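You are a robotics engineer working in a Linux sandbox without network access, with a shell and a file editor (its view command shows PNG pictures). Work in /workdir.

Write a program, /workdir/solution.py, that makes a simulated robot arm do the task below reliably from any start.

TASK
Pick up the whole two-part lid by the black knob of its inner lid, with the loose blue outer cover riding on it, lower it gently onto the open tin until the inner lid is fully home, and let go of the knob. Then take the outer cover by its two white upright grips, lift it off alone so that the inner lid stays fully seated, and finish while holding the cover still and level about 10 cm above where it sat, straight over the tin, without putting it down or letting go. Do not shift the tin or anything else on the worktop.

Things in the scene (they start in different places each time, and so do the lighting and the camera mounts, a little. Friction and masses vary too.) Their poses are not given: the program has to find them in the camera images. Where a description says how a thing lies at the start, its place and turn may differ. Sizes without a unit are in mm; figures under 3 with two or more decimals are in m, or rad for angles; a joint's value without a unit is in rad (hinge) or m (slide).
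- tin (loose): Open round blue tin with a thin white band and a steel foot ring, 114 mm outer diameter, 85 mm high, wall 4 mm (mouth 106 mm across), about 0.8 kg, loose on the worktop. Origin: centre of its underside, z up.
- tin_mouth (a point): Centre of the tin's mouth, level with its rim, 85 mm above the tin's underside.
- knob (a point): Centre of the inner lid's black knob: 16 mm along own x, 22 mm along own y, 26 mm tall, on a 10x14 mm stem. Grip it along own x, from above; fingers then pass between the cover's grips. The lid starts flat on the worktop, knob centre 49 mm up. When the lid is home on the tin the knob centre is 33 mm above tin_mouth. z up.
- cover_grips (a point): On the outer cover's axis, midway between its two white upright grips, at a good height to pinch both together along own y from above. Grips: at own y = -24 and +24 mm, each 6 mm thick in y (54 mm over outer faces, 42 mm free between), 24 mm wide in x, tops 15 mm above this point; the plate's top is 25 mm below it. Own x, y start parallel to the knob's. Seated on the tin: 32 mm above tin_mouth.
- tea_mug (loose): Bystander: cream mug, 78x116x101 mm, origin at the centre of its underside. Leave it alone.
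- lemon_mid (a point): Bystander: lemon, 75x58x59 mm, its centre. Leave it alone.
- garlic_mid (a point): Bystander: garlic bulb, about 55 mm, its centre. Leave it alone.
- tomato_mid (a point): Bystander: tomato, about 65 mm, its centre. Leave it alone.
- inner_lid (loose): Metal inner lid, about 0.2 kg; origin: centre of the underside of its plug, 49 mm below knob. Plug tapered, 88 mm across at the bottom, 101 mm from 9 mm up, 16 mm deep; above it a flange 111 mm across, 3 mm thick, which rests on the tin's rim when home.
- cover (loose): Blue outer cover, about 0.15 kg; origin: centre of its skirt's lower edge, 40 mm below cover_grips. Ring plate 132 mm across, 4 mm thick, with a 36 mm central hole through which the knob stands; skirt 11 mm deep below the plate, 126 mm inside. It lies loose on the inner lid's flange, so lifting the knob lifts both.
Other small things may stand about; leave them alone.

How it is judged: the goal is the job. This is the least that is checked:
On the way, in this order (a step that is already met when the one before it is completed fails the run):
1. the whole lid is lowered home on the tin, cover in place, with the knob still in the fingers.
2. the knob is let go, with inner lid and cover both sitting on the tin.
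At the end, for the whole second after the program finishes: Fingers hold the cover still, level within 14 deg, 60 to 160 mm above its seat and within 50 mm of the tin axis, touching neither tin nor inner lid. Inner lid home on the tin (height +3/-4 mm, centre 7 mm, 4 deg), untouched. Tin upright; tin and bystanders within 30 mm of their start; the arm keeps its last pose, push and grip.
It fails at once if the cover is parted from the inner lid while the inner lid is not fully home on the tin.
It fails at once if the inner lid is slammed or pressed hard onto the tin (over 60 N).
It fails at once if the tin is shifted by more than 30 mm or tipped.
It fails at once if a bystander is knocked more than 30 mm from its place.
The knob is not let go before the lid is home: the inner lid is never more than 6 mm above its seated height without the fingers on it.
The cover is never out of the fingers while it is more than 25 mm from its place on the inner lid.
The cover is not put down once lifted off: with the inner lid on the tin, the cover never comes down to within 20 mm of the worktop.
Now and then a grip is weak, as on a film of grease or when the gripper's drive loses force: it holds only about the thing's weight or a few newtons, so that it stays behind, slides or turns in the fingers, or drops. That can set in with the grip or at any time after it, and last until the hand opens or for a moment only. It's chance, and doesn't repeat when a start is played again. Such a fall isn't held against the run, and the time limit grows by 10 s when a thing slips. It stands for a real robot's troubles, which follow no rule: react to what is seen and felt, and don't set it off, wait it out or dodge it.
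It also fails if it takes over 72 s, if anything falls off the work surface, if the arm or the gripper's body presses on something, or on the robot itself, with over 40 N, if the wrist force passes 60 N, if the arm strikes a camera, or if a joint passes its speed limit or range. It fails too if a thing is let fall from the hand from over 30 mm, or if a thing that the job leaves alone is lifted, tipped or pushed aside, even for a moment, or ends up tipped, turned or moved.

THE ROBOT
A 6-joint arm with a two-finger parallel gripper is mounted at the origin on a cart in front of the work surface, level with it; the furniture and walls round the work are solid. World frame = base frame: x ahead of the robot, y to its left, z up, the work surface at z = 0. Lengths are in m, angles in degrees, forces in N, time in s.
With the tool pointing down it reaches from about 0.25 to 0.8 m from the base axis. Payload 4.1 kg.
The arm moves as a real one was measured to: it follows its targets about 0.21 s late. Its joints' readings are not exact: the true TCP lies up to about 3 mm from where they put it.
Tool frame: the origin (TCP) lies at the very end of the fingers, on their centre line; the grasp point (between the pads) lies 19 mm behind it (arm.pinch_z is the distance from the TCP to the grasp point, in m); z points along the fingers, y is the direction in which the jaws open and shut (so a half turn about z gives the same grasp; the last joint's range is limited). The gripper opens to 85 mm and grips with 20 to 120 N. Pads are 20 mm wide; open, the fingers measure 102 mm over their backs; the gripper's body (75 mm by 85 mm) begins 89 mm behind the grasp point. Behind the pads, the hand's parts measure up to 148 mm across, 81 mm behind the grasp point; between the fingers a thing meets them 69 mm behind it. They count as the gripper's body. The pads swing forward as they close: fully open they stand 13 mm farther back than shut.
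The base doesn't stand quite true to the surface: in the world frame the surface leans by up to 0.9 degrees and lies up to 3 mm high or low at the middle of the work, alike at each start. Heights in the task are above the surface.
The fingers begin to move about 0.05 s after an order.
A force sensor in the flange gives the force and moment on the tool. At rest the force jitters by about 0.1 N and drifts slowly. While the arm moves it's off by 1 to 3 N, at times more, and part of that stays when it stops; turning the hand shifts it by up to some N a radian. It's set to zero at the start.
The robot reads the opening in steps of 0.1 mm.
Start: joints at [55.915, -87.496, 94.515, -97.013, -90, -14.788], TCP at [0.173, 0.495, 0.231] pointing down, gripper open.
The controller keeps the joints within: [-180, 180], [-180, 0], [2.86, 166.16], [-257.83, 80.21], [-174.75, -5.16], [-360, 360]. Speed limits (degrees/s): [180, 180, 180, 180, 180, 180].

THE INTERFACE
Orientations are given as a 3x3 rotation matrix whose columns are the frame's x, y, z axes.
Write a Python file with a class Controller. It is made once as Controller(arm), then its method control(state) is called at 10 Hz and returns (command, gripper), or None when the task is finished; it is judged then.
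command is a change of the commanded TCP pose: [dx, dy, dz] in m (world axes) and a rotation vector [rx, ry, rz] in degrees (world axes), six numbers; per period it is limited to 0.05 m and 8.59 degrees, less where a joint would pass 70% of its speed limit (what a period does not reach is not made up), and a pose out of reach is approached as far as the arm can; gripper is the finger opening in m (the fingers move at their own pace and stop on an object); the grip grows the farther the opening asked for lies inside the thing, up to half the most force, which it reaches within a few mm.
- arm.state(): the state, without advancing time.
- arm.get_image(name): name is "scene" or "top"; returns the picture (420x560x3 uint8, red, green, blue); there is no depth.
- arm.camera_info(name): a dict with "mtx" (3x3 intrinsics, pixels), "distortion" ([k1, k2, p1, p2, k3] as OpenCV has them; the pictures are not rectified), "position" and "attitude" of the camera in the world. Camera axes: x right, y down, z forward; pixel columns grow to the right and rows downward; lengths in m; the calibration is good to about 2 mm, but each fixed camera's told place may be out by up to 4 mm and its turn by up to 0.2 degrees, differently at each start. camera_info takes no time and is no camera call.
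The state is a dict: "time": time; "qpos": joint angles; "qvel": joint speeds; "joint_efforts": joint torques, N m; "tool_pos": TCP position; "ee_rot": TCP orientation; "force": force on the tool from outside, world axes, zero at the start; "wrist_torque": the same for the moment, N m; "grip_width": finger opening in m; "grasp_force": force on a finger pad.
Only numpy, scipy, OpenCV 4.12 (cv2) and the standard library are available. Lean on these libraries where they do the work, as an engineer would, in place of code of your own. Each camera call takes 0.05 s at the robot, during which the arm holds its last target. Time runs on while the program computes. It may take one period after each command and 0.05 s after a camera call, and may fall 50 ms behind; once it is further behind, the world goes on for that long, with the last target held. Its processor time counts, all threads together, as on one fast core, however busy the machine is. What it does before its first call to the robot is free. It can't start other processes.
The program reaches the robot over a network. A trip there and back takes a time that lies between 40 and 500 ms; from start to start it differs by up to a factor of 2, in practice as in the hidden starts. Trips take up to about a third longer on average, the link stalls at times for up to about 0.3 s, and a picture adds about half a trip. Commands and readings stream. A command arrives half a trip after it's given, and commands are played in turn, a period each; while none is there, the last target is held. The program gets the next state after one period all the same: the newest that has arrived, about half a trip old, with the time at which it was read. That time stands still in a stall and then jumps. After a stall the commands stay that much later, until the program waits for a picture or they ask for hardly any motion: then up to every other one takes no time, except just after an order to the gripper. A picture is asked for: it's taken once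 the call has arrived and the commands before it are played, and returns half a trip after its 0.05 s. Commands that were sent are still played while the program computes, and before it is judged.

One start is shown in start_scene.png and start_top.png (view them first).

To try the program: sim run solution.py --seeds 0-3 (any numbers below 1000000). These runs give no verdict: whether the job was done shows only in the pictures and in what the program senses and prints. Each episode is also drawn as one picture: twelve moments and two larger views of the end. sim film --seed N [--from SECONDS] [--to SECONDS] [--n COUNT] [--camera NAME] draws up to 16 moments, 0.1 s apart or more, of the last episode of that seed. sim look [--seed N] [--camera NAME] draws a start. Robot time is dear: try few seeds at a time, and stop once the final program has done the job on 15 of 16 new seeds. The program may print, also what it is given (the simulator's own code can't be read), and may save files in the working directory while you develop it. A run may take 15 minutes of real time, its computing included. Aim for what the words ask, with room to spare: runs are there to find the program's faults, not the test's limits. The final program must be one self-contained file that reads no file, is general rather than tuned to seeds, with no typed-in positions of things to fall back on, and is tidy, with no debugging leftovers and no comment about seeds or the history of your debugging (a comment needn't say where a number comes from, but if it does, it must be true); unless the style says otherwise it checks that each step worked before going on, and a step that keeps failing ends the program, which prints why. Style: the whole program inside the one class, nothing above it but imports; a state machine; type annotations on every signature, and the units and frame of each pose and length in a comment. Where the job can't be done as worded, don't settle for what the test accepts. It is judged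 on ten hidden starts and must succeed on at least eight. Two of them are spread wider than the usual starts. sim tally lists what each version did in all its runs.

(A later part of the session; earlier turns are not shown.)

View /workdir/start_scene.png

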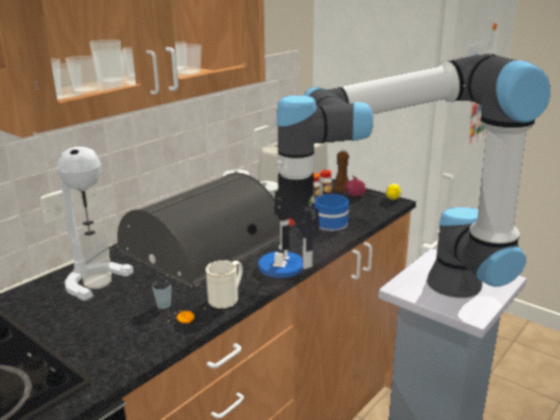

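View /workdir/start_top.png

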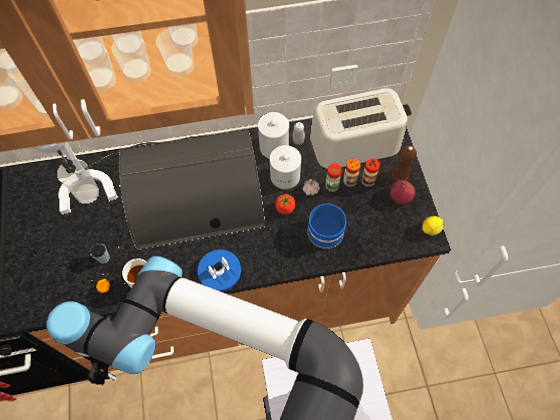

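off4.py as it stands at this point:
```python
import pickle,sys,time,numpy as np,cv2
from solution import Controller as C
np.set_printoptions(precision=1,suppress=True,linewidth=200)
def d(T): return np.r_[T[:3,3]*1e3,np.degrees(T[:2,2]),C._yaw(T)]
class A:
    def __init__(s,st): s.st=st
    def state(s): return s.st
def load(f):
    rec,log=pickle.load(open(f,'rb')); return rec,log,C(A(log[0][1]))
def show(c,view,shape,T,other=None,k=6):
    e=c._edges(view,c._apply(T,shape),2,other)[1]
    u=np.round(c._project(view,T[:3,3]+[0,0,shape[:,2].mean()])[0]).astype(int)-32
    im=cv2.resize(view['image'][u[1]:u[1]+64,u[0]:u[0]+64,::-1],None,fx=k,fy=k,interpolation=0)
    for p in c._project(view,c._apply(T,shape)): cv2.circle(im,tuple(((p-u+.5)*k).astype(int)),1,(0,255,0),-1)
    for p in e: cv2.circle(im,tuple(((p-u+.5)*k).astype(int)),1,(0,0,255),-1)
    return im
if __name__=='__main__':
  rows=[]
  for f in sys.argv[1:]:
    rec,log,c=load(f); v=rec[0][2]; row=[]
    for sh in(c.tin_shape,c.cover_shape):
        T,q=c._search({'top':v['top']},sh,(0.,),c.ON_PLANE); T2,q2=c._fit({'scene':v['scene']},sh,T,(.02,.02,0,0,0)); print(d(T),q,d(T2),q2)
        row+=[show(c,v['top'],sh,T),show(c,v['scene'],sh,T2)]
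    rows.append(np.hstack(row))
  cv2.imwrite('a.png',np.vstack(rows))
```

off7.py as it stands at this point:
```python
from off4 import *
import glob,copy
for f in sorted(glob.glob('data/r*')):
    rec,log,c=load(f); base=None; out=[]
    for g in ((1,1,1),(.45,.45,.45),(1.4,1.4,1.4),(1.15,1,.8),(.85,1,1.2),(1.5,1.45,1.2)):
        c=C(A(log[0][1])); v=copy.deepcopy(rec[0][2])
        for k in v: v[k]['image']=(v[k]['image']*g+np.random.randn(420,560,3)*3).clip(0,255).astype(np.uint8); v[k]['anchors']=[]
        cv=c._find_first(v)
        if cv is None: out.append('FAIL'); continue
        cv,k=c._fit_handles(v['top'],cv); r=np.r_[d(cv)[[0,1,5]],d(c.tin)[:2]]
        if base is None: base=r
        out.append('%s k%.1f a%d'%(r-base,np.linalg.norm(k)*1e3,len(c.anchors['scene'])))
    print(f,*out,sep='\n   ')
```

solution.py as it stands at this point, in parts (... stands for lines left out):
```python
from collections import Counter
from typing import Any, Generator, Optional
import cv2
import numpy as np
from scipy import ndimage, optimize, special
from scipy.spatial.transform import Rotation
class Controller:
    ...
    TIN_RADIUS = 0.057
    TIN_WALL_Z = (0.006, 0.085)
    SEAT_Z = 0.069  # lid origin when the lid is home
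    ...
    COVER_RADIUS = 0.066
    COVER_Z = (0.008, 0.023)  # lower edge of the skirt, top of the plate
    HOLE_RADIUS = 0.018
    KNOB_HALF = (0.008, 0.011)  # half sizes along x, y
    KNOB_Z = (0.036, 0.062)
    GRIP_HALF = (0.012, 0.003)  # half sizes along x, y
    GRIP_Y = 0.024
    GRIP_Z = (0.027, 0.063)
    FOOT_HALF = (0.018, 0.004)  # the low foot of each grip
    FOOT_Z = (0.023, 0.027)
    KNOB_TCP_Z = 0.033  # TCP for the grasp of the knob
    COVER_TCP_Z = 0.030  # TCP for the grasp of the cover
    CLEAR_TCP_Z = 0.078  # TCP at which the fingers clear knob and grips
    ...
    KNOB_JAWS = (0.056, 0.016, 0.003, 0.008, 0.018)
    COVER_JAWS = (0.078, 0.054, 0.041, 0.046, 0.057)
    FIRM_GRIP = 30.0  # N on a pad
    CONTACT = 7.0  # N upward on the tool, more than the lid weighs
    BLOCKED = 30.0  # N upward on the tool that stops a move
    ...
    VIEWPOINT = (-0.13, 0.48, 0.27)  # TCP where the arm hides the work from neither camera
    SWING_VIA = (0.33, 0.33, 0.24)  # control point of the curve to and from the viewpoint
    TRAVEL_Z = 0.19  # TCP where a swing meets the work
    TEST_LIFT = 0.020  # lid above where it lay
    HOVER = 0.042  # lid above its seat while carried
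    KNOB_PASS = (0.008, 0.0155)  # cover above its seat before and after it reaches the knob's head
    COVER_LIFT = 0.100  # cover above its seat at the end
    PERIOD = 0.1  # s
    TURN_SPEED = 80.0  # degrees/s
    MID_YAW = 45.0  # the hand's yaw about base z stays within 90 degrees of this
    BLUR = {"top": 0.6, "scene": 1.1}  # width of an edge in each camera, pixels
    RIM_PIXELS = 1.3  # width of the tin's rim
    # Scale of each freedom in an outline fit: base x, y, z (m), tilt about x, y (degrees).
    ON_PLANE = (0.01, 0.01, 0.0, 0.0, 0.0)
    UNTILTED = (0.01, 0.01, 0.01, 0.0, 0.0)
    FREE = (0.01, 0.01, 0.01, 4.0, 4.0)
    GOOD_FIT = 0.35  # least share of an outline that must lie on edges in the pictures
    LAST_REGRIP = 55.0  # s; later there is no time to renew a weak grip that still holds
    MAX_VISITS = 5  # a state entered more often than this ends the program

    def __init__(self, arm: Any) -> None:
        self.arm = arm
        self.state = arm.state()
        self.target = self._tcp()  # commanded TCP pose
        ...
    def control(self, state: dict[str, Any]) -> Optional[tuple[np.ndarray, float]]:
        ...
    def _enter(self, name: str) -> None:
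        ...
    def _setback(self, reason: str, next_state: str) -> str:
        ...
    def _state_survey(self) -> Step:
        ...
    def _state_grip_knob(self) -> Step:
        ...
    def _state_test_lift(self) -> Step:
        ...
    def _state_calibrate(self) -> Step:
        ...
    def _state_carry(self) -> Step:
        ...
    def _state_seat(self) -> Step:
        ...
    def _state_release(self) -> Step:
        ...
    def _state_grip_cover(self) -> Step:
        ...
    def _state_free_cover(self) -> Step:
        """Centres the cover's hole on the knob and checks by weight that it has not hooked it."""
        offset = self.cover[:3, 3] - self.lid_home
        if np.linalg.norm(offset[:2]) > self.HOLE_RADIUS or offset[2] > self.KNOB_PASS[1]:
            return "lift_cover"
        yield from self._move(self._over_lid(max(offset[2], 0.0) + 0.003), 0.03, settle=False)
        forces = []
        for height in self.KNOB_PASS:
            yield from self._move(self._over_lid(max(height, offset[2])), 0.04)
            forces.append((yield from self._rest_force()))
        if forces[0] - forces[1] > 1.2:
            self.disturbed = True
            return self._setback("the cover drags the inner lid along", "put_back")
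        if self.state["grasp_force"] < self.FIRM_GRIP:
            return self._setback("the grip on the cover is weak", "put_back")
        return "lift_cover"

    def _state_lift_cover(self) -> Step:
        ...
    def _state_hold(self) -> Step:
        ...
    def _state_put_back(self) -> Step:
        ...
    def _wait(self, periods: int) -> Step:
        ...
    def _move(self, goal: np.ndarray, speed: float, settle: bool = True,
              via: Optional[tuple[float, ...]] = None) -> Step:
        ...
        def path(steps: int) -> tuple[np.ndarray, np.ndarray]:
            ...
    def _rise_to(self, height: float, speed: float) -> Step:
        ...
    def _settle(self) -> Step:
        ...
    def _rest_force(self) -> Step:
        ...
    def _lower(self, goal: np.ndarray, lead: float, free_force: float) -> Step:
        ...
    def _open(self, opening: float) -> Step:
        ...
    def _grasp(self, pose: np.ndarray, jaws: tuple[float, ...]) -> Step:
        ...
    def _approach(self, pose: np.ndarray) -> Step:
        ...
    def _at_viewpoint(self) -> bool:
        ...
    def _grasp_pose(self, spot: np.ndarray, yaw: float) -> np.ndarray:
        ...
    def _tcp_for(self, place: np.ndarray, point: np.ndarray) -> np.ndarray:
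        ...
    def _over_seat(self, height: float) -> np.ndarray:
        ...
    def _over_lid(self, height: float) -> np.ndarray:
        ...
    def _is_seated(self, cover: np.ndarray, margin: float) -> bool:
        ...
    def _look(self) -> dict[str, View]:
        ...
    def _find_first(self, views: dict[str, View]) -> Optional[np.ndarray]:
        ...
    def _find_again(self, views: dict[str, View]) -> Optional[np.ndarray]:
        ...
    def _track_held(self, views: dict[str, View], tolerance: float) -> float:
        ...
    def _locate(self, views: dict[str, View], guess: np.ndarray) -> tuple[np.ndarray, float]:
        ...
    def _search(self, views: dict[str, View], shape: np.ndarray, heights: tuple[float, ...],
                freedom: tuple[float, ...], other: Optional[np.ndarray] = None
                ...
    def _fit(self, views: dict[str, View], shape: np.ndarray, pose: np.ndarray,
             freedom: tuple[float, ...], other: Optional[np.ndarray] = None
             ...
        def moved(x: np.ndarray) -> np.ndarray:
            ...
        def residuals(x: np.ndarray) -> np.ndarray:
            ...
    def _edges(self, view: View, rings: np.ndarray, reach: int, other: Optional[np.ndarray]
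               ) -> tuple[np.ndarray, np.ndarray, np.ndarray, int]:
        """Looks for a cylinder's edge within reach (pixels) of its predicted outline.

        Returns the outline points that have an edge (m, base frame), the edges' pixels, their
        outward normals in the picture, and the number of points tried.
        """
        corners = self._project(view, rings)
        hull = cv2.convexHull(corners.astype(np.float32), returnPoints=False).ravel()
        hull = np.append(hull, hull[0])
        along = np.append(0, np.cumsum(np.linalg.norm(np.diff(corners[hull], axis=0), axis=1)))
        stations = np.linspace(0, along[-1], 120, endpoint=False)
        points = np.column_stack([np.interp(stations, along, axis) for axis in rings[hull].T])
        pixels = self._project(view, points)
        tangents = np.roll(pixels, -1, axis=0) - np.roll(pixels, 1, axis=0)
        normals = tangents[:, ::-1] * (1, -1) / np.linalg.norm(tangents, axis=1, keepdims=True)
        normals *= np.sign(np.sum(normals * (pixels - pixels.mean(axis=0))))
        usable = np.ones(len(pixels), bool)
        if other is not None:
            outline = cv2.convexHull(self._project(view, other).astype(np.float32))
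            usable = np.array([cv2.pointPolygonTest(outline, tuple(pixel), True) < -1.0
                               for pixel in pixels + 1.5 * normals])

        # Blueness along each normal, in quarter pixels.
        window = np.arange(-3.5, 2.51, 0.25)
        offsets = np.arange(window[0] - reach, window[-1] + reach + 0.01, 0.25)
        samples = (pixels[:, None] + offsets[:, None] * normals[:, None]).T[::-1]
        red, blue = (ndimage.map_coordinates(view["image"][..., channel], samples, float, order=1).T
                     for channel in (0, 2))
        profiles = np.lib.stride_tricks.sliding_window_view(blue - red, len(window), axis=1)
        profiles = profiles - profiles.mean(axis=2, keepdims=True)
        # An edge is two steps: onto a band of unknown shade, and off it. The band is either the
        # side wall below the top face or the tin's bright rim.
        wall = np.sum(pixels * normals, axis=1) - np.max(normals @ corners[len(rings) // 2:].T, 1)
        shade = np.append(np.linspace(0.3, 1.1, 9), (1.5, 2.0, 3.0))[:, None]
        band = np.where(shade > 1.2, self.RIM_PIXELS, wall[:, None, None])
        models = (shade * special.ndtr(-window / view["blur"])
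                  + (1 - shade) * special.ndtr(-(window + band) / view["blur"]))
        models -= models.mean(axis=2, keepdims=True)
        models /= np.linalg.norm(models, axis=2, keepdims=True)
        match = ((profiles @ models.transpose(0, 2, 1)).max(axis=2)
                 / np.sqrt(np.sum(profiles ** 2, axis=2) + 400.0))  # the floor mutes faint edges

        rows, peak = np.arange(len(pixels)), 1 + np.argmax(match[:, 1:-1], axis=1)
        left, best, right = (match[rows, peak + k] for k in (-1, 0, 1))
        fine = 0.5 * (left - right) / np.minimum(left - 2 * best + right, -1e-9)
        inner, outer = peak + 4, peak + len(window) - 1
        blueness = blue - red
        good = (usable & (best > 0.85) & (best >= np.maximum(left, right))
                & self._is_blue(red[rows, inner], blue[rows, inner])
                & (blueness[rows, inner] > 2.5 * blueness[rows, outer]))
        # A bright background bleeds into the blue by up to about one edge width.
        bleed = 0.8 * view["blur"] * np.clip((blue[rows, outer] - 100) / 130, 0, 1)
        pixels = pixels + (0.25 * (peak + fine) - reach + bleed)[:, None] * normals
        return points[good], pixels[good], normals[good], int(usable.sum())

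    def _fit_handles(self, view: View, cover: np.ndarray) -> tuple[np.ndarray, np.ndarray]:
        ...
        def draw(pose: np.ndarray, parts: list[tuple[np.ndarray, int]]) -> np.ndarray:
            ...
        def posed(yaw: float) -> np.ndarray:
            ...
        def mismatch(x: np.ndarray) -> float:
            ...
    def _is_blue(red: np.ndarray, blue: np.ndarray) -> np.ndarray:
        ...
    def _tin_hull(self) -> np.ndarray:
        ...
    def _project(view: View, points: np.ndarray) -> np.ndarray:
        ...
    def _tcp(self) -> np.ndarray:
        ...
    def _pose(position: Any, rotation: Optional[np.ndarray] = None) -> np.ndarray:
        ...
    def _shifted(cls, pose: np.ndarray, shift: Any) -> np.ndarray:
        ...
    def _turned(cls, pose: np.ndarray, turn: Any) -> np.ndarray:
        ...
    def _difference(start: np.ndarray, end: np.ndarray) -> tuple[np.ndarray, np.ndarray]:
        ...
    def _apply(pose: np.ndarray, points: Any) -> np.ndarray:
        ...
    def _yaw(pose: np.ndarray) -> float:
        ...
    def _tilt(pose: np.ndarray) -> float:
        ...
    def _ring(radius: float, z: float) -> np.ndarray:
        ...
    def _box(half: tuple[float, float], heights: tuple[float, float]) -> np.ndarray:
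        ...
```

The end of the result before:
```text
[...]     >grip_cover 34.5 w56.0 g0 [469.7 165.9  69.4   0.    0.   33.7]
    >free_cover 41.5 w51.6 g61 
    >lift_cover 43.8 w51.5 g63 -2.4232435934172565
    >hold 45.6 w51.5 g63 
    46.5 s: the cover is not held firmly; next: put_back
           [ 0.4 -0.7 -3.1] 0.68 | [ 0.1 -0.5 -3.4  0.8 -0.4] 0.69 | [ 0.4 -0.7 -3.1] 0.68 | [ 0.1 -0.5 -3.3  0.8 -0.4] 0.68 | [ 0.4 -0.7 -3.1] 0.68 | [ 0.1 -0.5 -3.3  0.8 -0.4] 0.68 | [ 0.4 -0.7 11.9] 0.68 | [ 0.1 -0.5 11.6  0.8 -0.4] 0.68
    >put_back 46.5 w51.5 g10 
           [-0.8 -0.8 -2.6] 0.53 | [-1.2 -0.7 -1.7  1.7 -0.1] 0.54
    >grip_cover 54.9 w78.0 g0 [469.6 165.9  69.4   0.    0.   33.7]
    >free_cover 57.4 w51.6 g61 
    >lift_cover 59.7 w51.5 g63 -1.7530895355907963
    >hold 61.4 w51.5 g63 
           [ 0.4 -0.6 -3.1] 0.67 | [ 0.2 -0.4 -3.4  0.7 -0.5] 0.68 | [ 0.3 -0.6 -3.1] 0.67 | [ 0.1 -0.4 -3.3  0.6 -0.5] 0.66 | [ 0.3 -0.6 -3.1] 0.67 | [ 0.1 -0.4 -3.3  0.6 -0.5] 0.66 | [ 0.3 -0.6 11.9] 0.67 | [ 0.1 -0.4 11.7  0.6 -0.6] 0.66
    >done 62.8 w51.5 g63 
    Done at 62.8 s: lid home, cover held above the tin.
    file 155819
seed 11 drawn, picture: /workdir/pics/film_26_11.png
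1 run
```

```bash
cd /workdir; sed -i 's/LAST_REGRIP = 55.0/LAST_REGRIP = 52.0/; s/forces\[1\] > 1.2/forces[1] > 1.4/' solution.py; python - <<'E'
from off4 import *
from scipy import ndimage
rec,log,c=load('data/r148780.pkl'); v=rec[0][2]['top']; ims=[]
for g in ((1,1,1),(1.15,1,.8)):
    im=(v['image']*g+np.random.randn(420,560,3)*3).clip(0,255).astype(np.uint8)
    m=c._is_blue(im[...,0],im[...,2]); m2=ndimage.binary_fill_holes(ndimage.binary_closing(m,np.ones((5,5))))
    ims.append(np.hstack([x[180:270,270:360] for x in(im[...,::-1],np.dstack([m*255]*3),np.dstack([m2*255]*3))]).astype(np.uint8))
    w=dict(v,image=im); print(c._fit({'top':w},c.tin_shape,c._pose((.5464,-.0868,0)),c.ON_PLANE)[1])
cv2.imwrite('a.png',cv2.resize(np.vstack(ims),None,fx=5,fy=5,interpolation=0))
E
```

View /workdir/a.png

```text
0.7833333333333333
0.275
```

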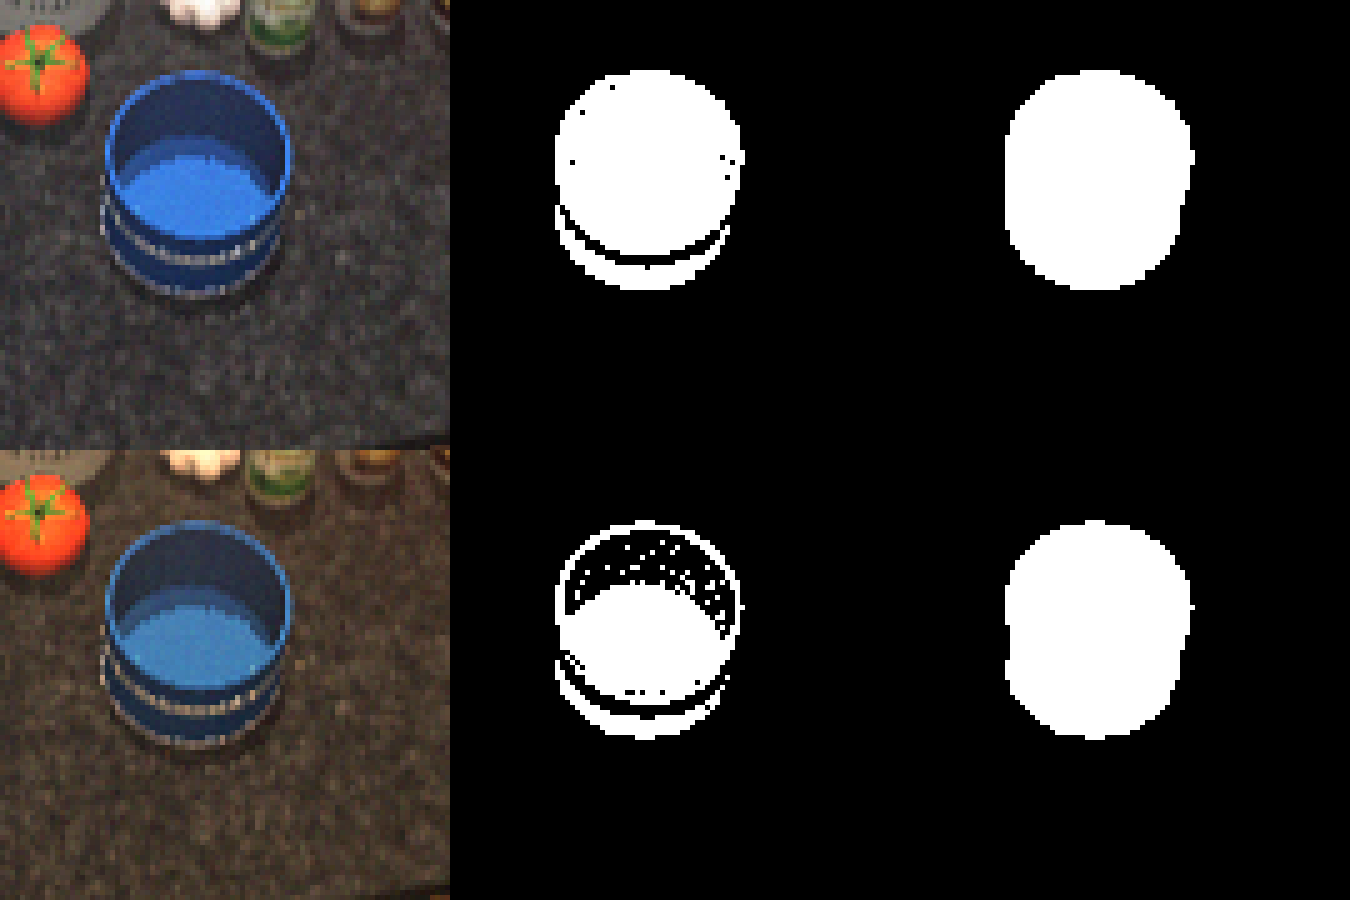

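```bash
cd /workdir; python - <<'E'
s=open('solution.py').read()
a='''        inner, outer = peak + 4, peak + len(window) - 1
        blueness = blue - red
'''
assert a in s
s=s.replace(a,'''        inner = peak + np.argmax(profiles[rows, peak][:, window < 0], axis=1)  # the bluest sample
        outer = peak + len(window) - 1
''')
s=s.replace("        profiles = np.lib.stride_tricks.sliding_window_view(blue - red,","        blueness = blue - red\n        profiles = np.lib.stride_tricks.sliding_window_view(blueness,")
open('solution.py','w').write(s)
E
python off7.py | grep -c FAIL; python - <<'E'
from off4 import *
import glob,os
for f in sorted(glob.glob('data/r*'),key=os.path.getmtime)[-5:]:
    rec,log,c=load(f); o=[]
    for s,st,v,tin,held in rec:
        if s in('calibrate','seat','hold'):
            c.tin=tin; T=c._pose(st['tool_pos'],st['ee_rot'])@held; T2,q=c._locate(v,T); o.append('%s %.2f'%(np.round((d(T2)-d(T))[:4]).astype(int),q))
    print(*o[:6])
E
sim run solution.py --seeds 100-107
```

```text
0
[ 1  2 -1  0] 0.69 [-1  4 -1  0] 0.65 [ 0 -1 -1  0] 0.50 [ 0 -1 -1  0] 0.54 [ 1 -2 -1  0] 0.61
[ 0  0 -1  0] 0.68 [ 1  0 -1  0] 0.70 [ 1  0 -3  0] 0.44 [ 1 -1 -3  0] 0.45 [ 1 -1 -2  0] 0.48
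[ 2  0 -1  0] 0.74 [ 2 -3 -1  0] 0.67 [ 1 -1 -1  0] 0.52 [ 2 -2 -3  0] 0.54 [ 1 -1  0  0] 0.59
[ 0  0 -1  0] 0.63 [ 0 -1 -1  0] 0.64 [ 1 -1  0  0] 0.60 [1 0 1 0] 0.56 [1 0 1 0] 0.71
[-2 -2 -1  0] 0.67 [-8 -2  0  0] 0.68 [ 0  0 -3  0] 0.57 [-1 -1 -2  0] 0.63 [ 0 -1 -3  0] 0.68 [ 0 -1 -3  0] 0.68
seed 100: ran (41.19 s, 0.6 s of it while the program computed)
  peaks (forces smoothed over 0.04 s; joint_speed as a share of its limit): {'wrist_N': 12.66, 'joint_speed': 0.43}
  printed:
    Done at 39.8 s: lid home, cover held above the tin.
seed 101: ran (43.15 s, 0.63 s of it while the program computed)
  peaks (forces smoothed over 0.04 s; joint_speed as a share of its limit): {'wrist_N': 11.89, 'joint_speed': 0.55}
  printed:
    11.1 s: the grip feels weak; closing again
    Done at 41.8 s: lid home, cover held above the tin.
seed 102: ran (42.48 s, 0.57 s of it while the program computed)
  peaks (forces smoothed over 0.04 s; joint_speed as a share of its limit): {'wrist_N': 11.81, 'joint_speed': 0.44}
  printed:
    Done at 41.1 s: lid home, cover held above the tin.
seed 103: ran (41.86 s, 0.58 s of it while the program computed)
  peaks (forces smoothed over 0.04 s; joint_speed as a share of its limit): {'wrist_N': 11.62, 'joint_speed': 0.43}
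  printed:
    Done at 40.5 s: lid home, cover held above the tin.
seed 104: ran (42.62 s, 0.62 s of it while the program computed)
  peaks (forces smoothed over 0.04 s; joint_speed as a share of its limit): {'wrist_N': 12.79, 'joint_speed': 0.45}
  printed:
    Done at 41.2 s: lid home, cover held above the tin.
seed 105: ran (65.98 s, 0.6 s of it while the program computed)
  peaks (forces smoothed over 0.04 s; joint_speed as a share of its limit): {'wrist_N': 10.73, 'joint_speed': 0.43}
  printed:
    13.0 s: the lid is not seen where it was held; next: put_back
    Done at 64.6 s: lid home, cover held above the tin.
seed 106: ran (41.4 s, 0.45 s of it while the program computed)
  peaks (forces smoothed over 0.04 s; joint_speed as a share of its limit): {'wrist_N': 13.97, 'joint_speed': 0.57}
  printed:
    Done at 40.1 s: lid home, cover held above the tin.
seed 107: ran (41.43 s, 0.5 s of it while the program computed)
  peaks (forces smoothed over 0.04 s; joint_speed as a share of its limit): {'wrist_N': 13.46, 'joint_speed': 0.56}
  printed:
    Done at 40.1 s: lid home, cover held above the tin.
seed 100 drawn, picture: /workdir/pics/film_34_100.png
seed 101 drawn, picture: /workdir/pics/film_34_101.png
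seed 102 drawn, picture: /workdir/pics/film_34_102.png
seed 103 drawn, picture: /workdir/pics/film_34_103.png
seed 104 drawn, picture: /workdir/pics/film_34_104.png
seed 105 drawn, picture: /workdir/pics/film_34_105.png
seed 106 drawn, picture: /workdir/pics/film_34_106.png
seed 107 drawn, picture: /workdir/pics/film_34_107.png
8 run
```

```bash
cd /workdir; cat > ends.py <<'E'
import cv2,numpy as np,sys
t=[cv2.resize(cv2.imread(f)[790:1030,760:1060],None,fx=1.5,fy=1.5,interpolation=cv2.INTER_CUBIC) for f in sys.argv[1:]]
cv2.imwrite('a.png',np.vstack([np.hstack(t[:4]),np.hstack(t[4:8])]))
E
python ends.py pics/film_34_10?.png; sim film --seed 105 --from 10.5 --to 18 --n 6; (cat solution.py wrap.txt; echo "INJECT=[]") > dev.py
```

View /workdir/a.png

View /workdir/pics/film_34_105.png

```text
picture: /workdir/pics/part_2_105.png
```

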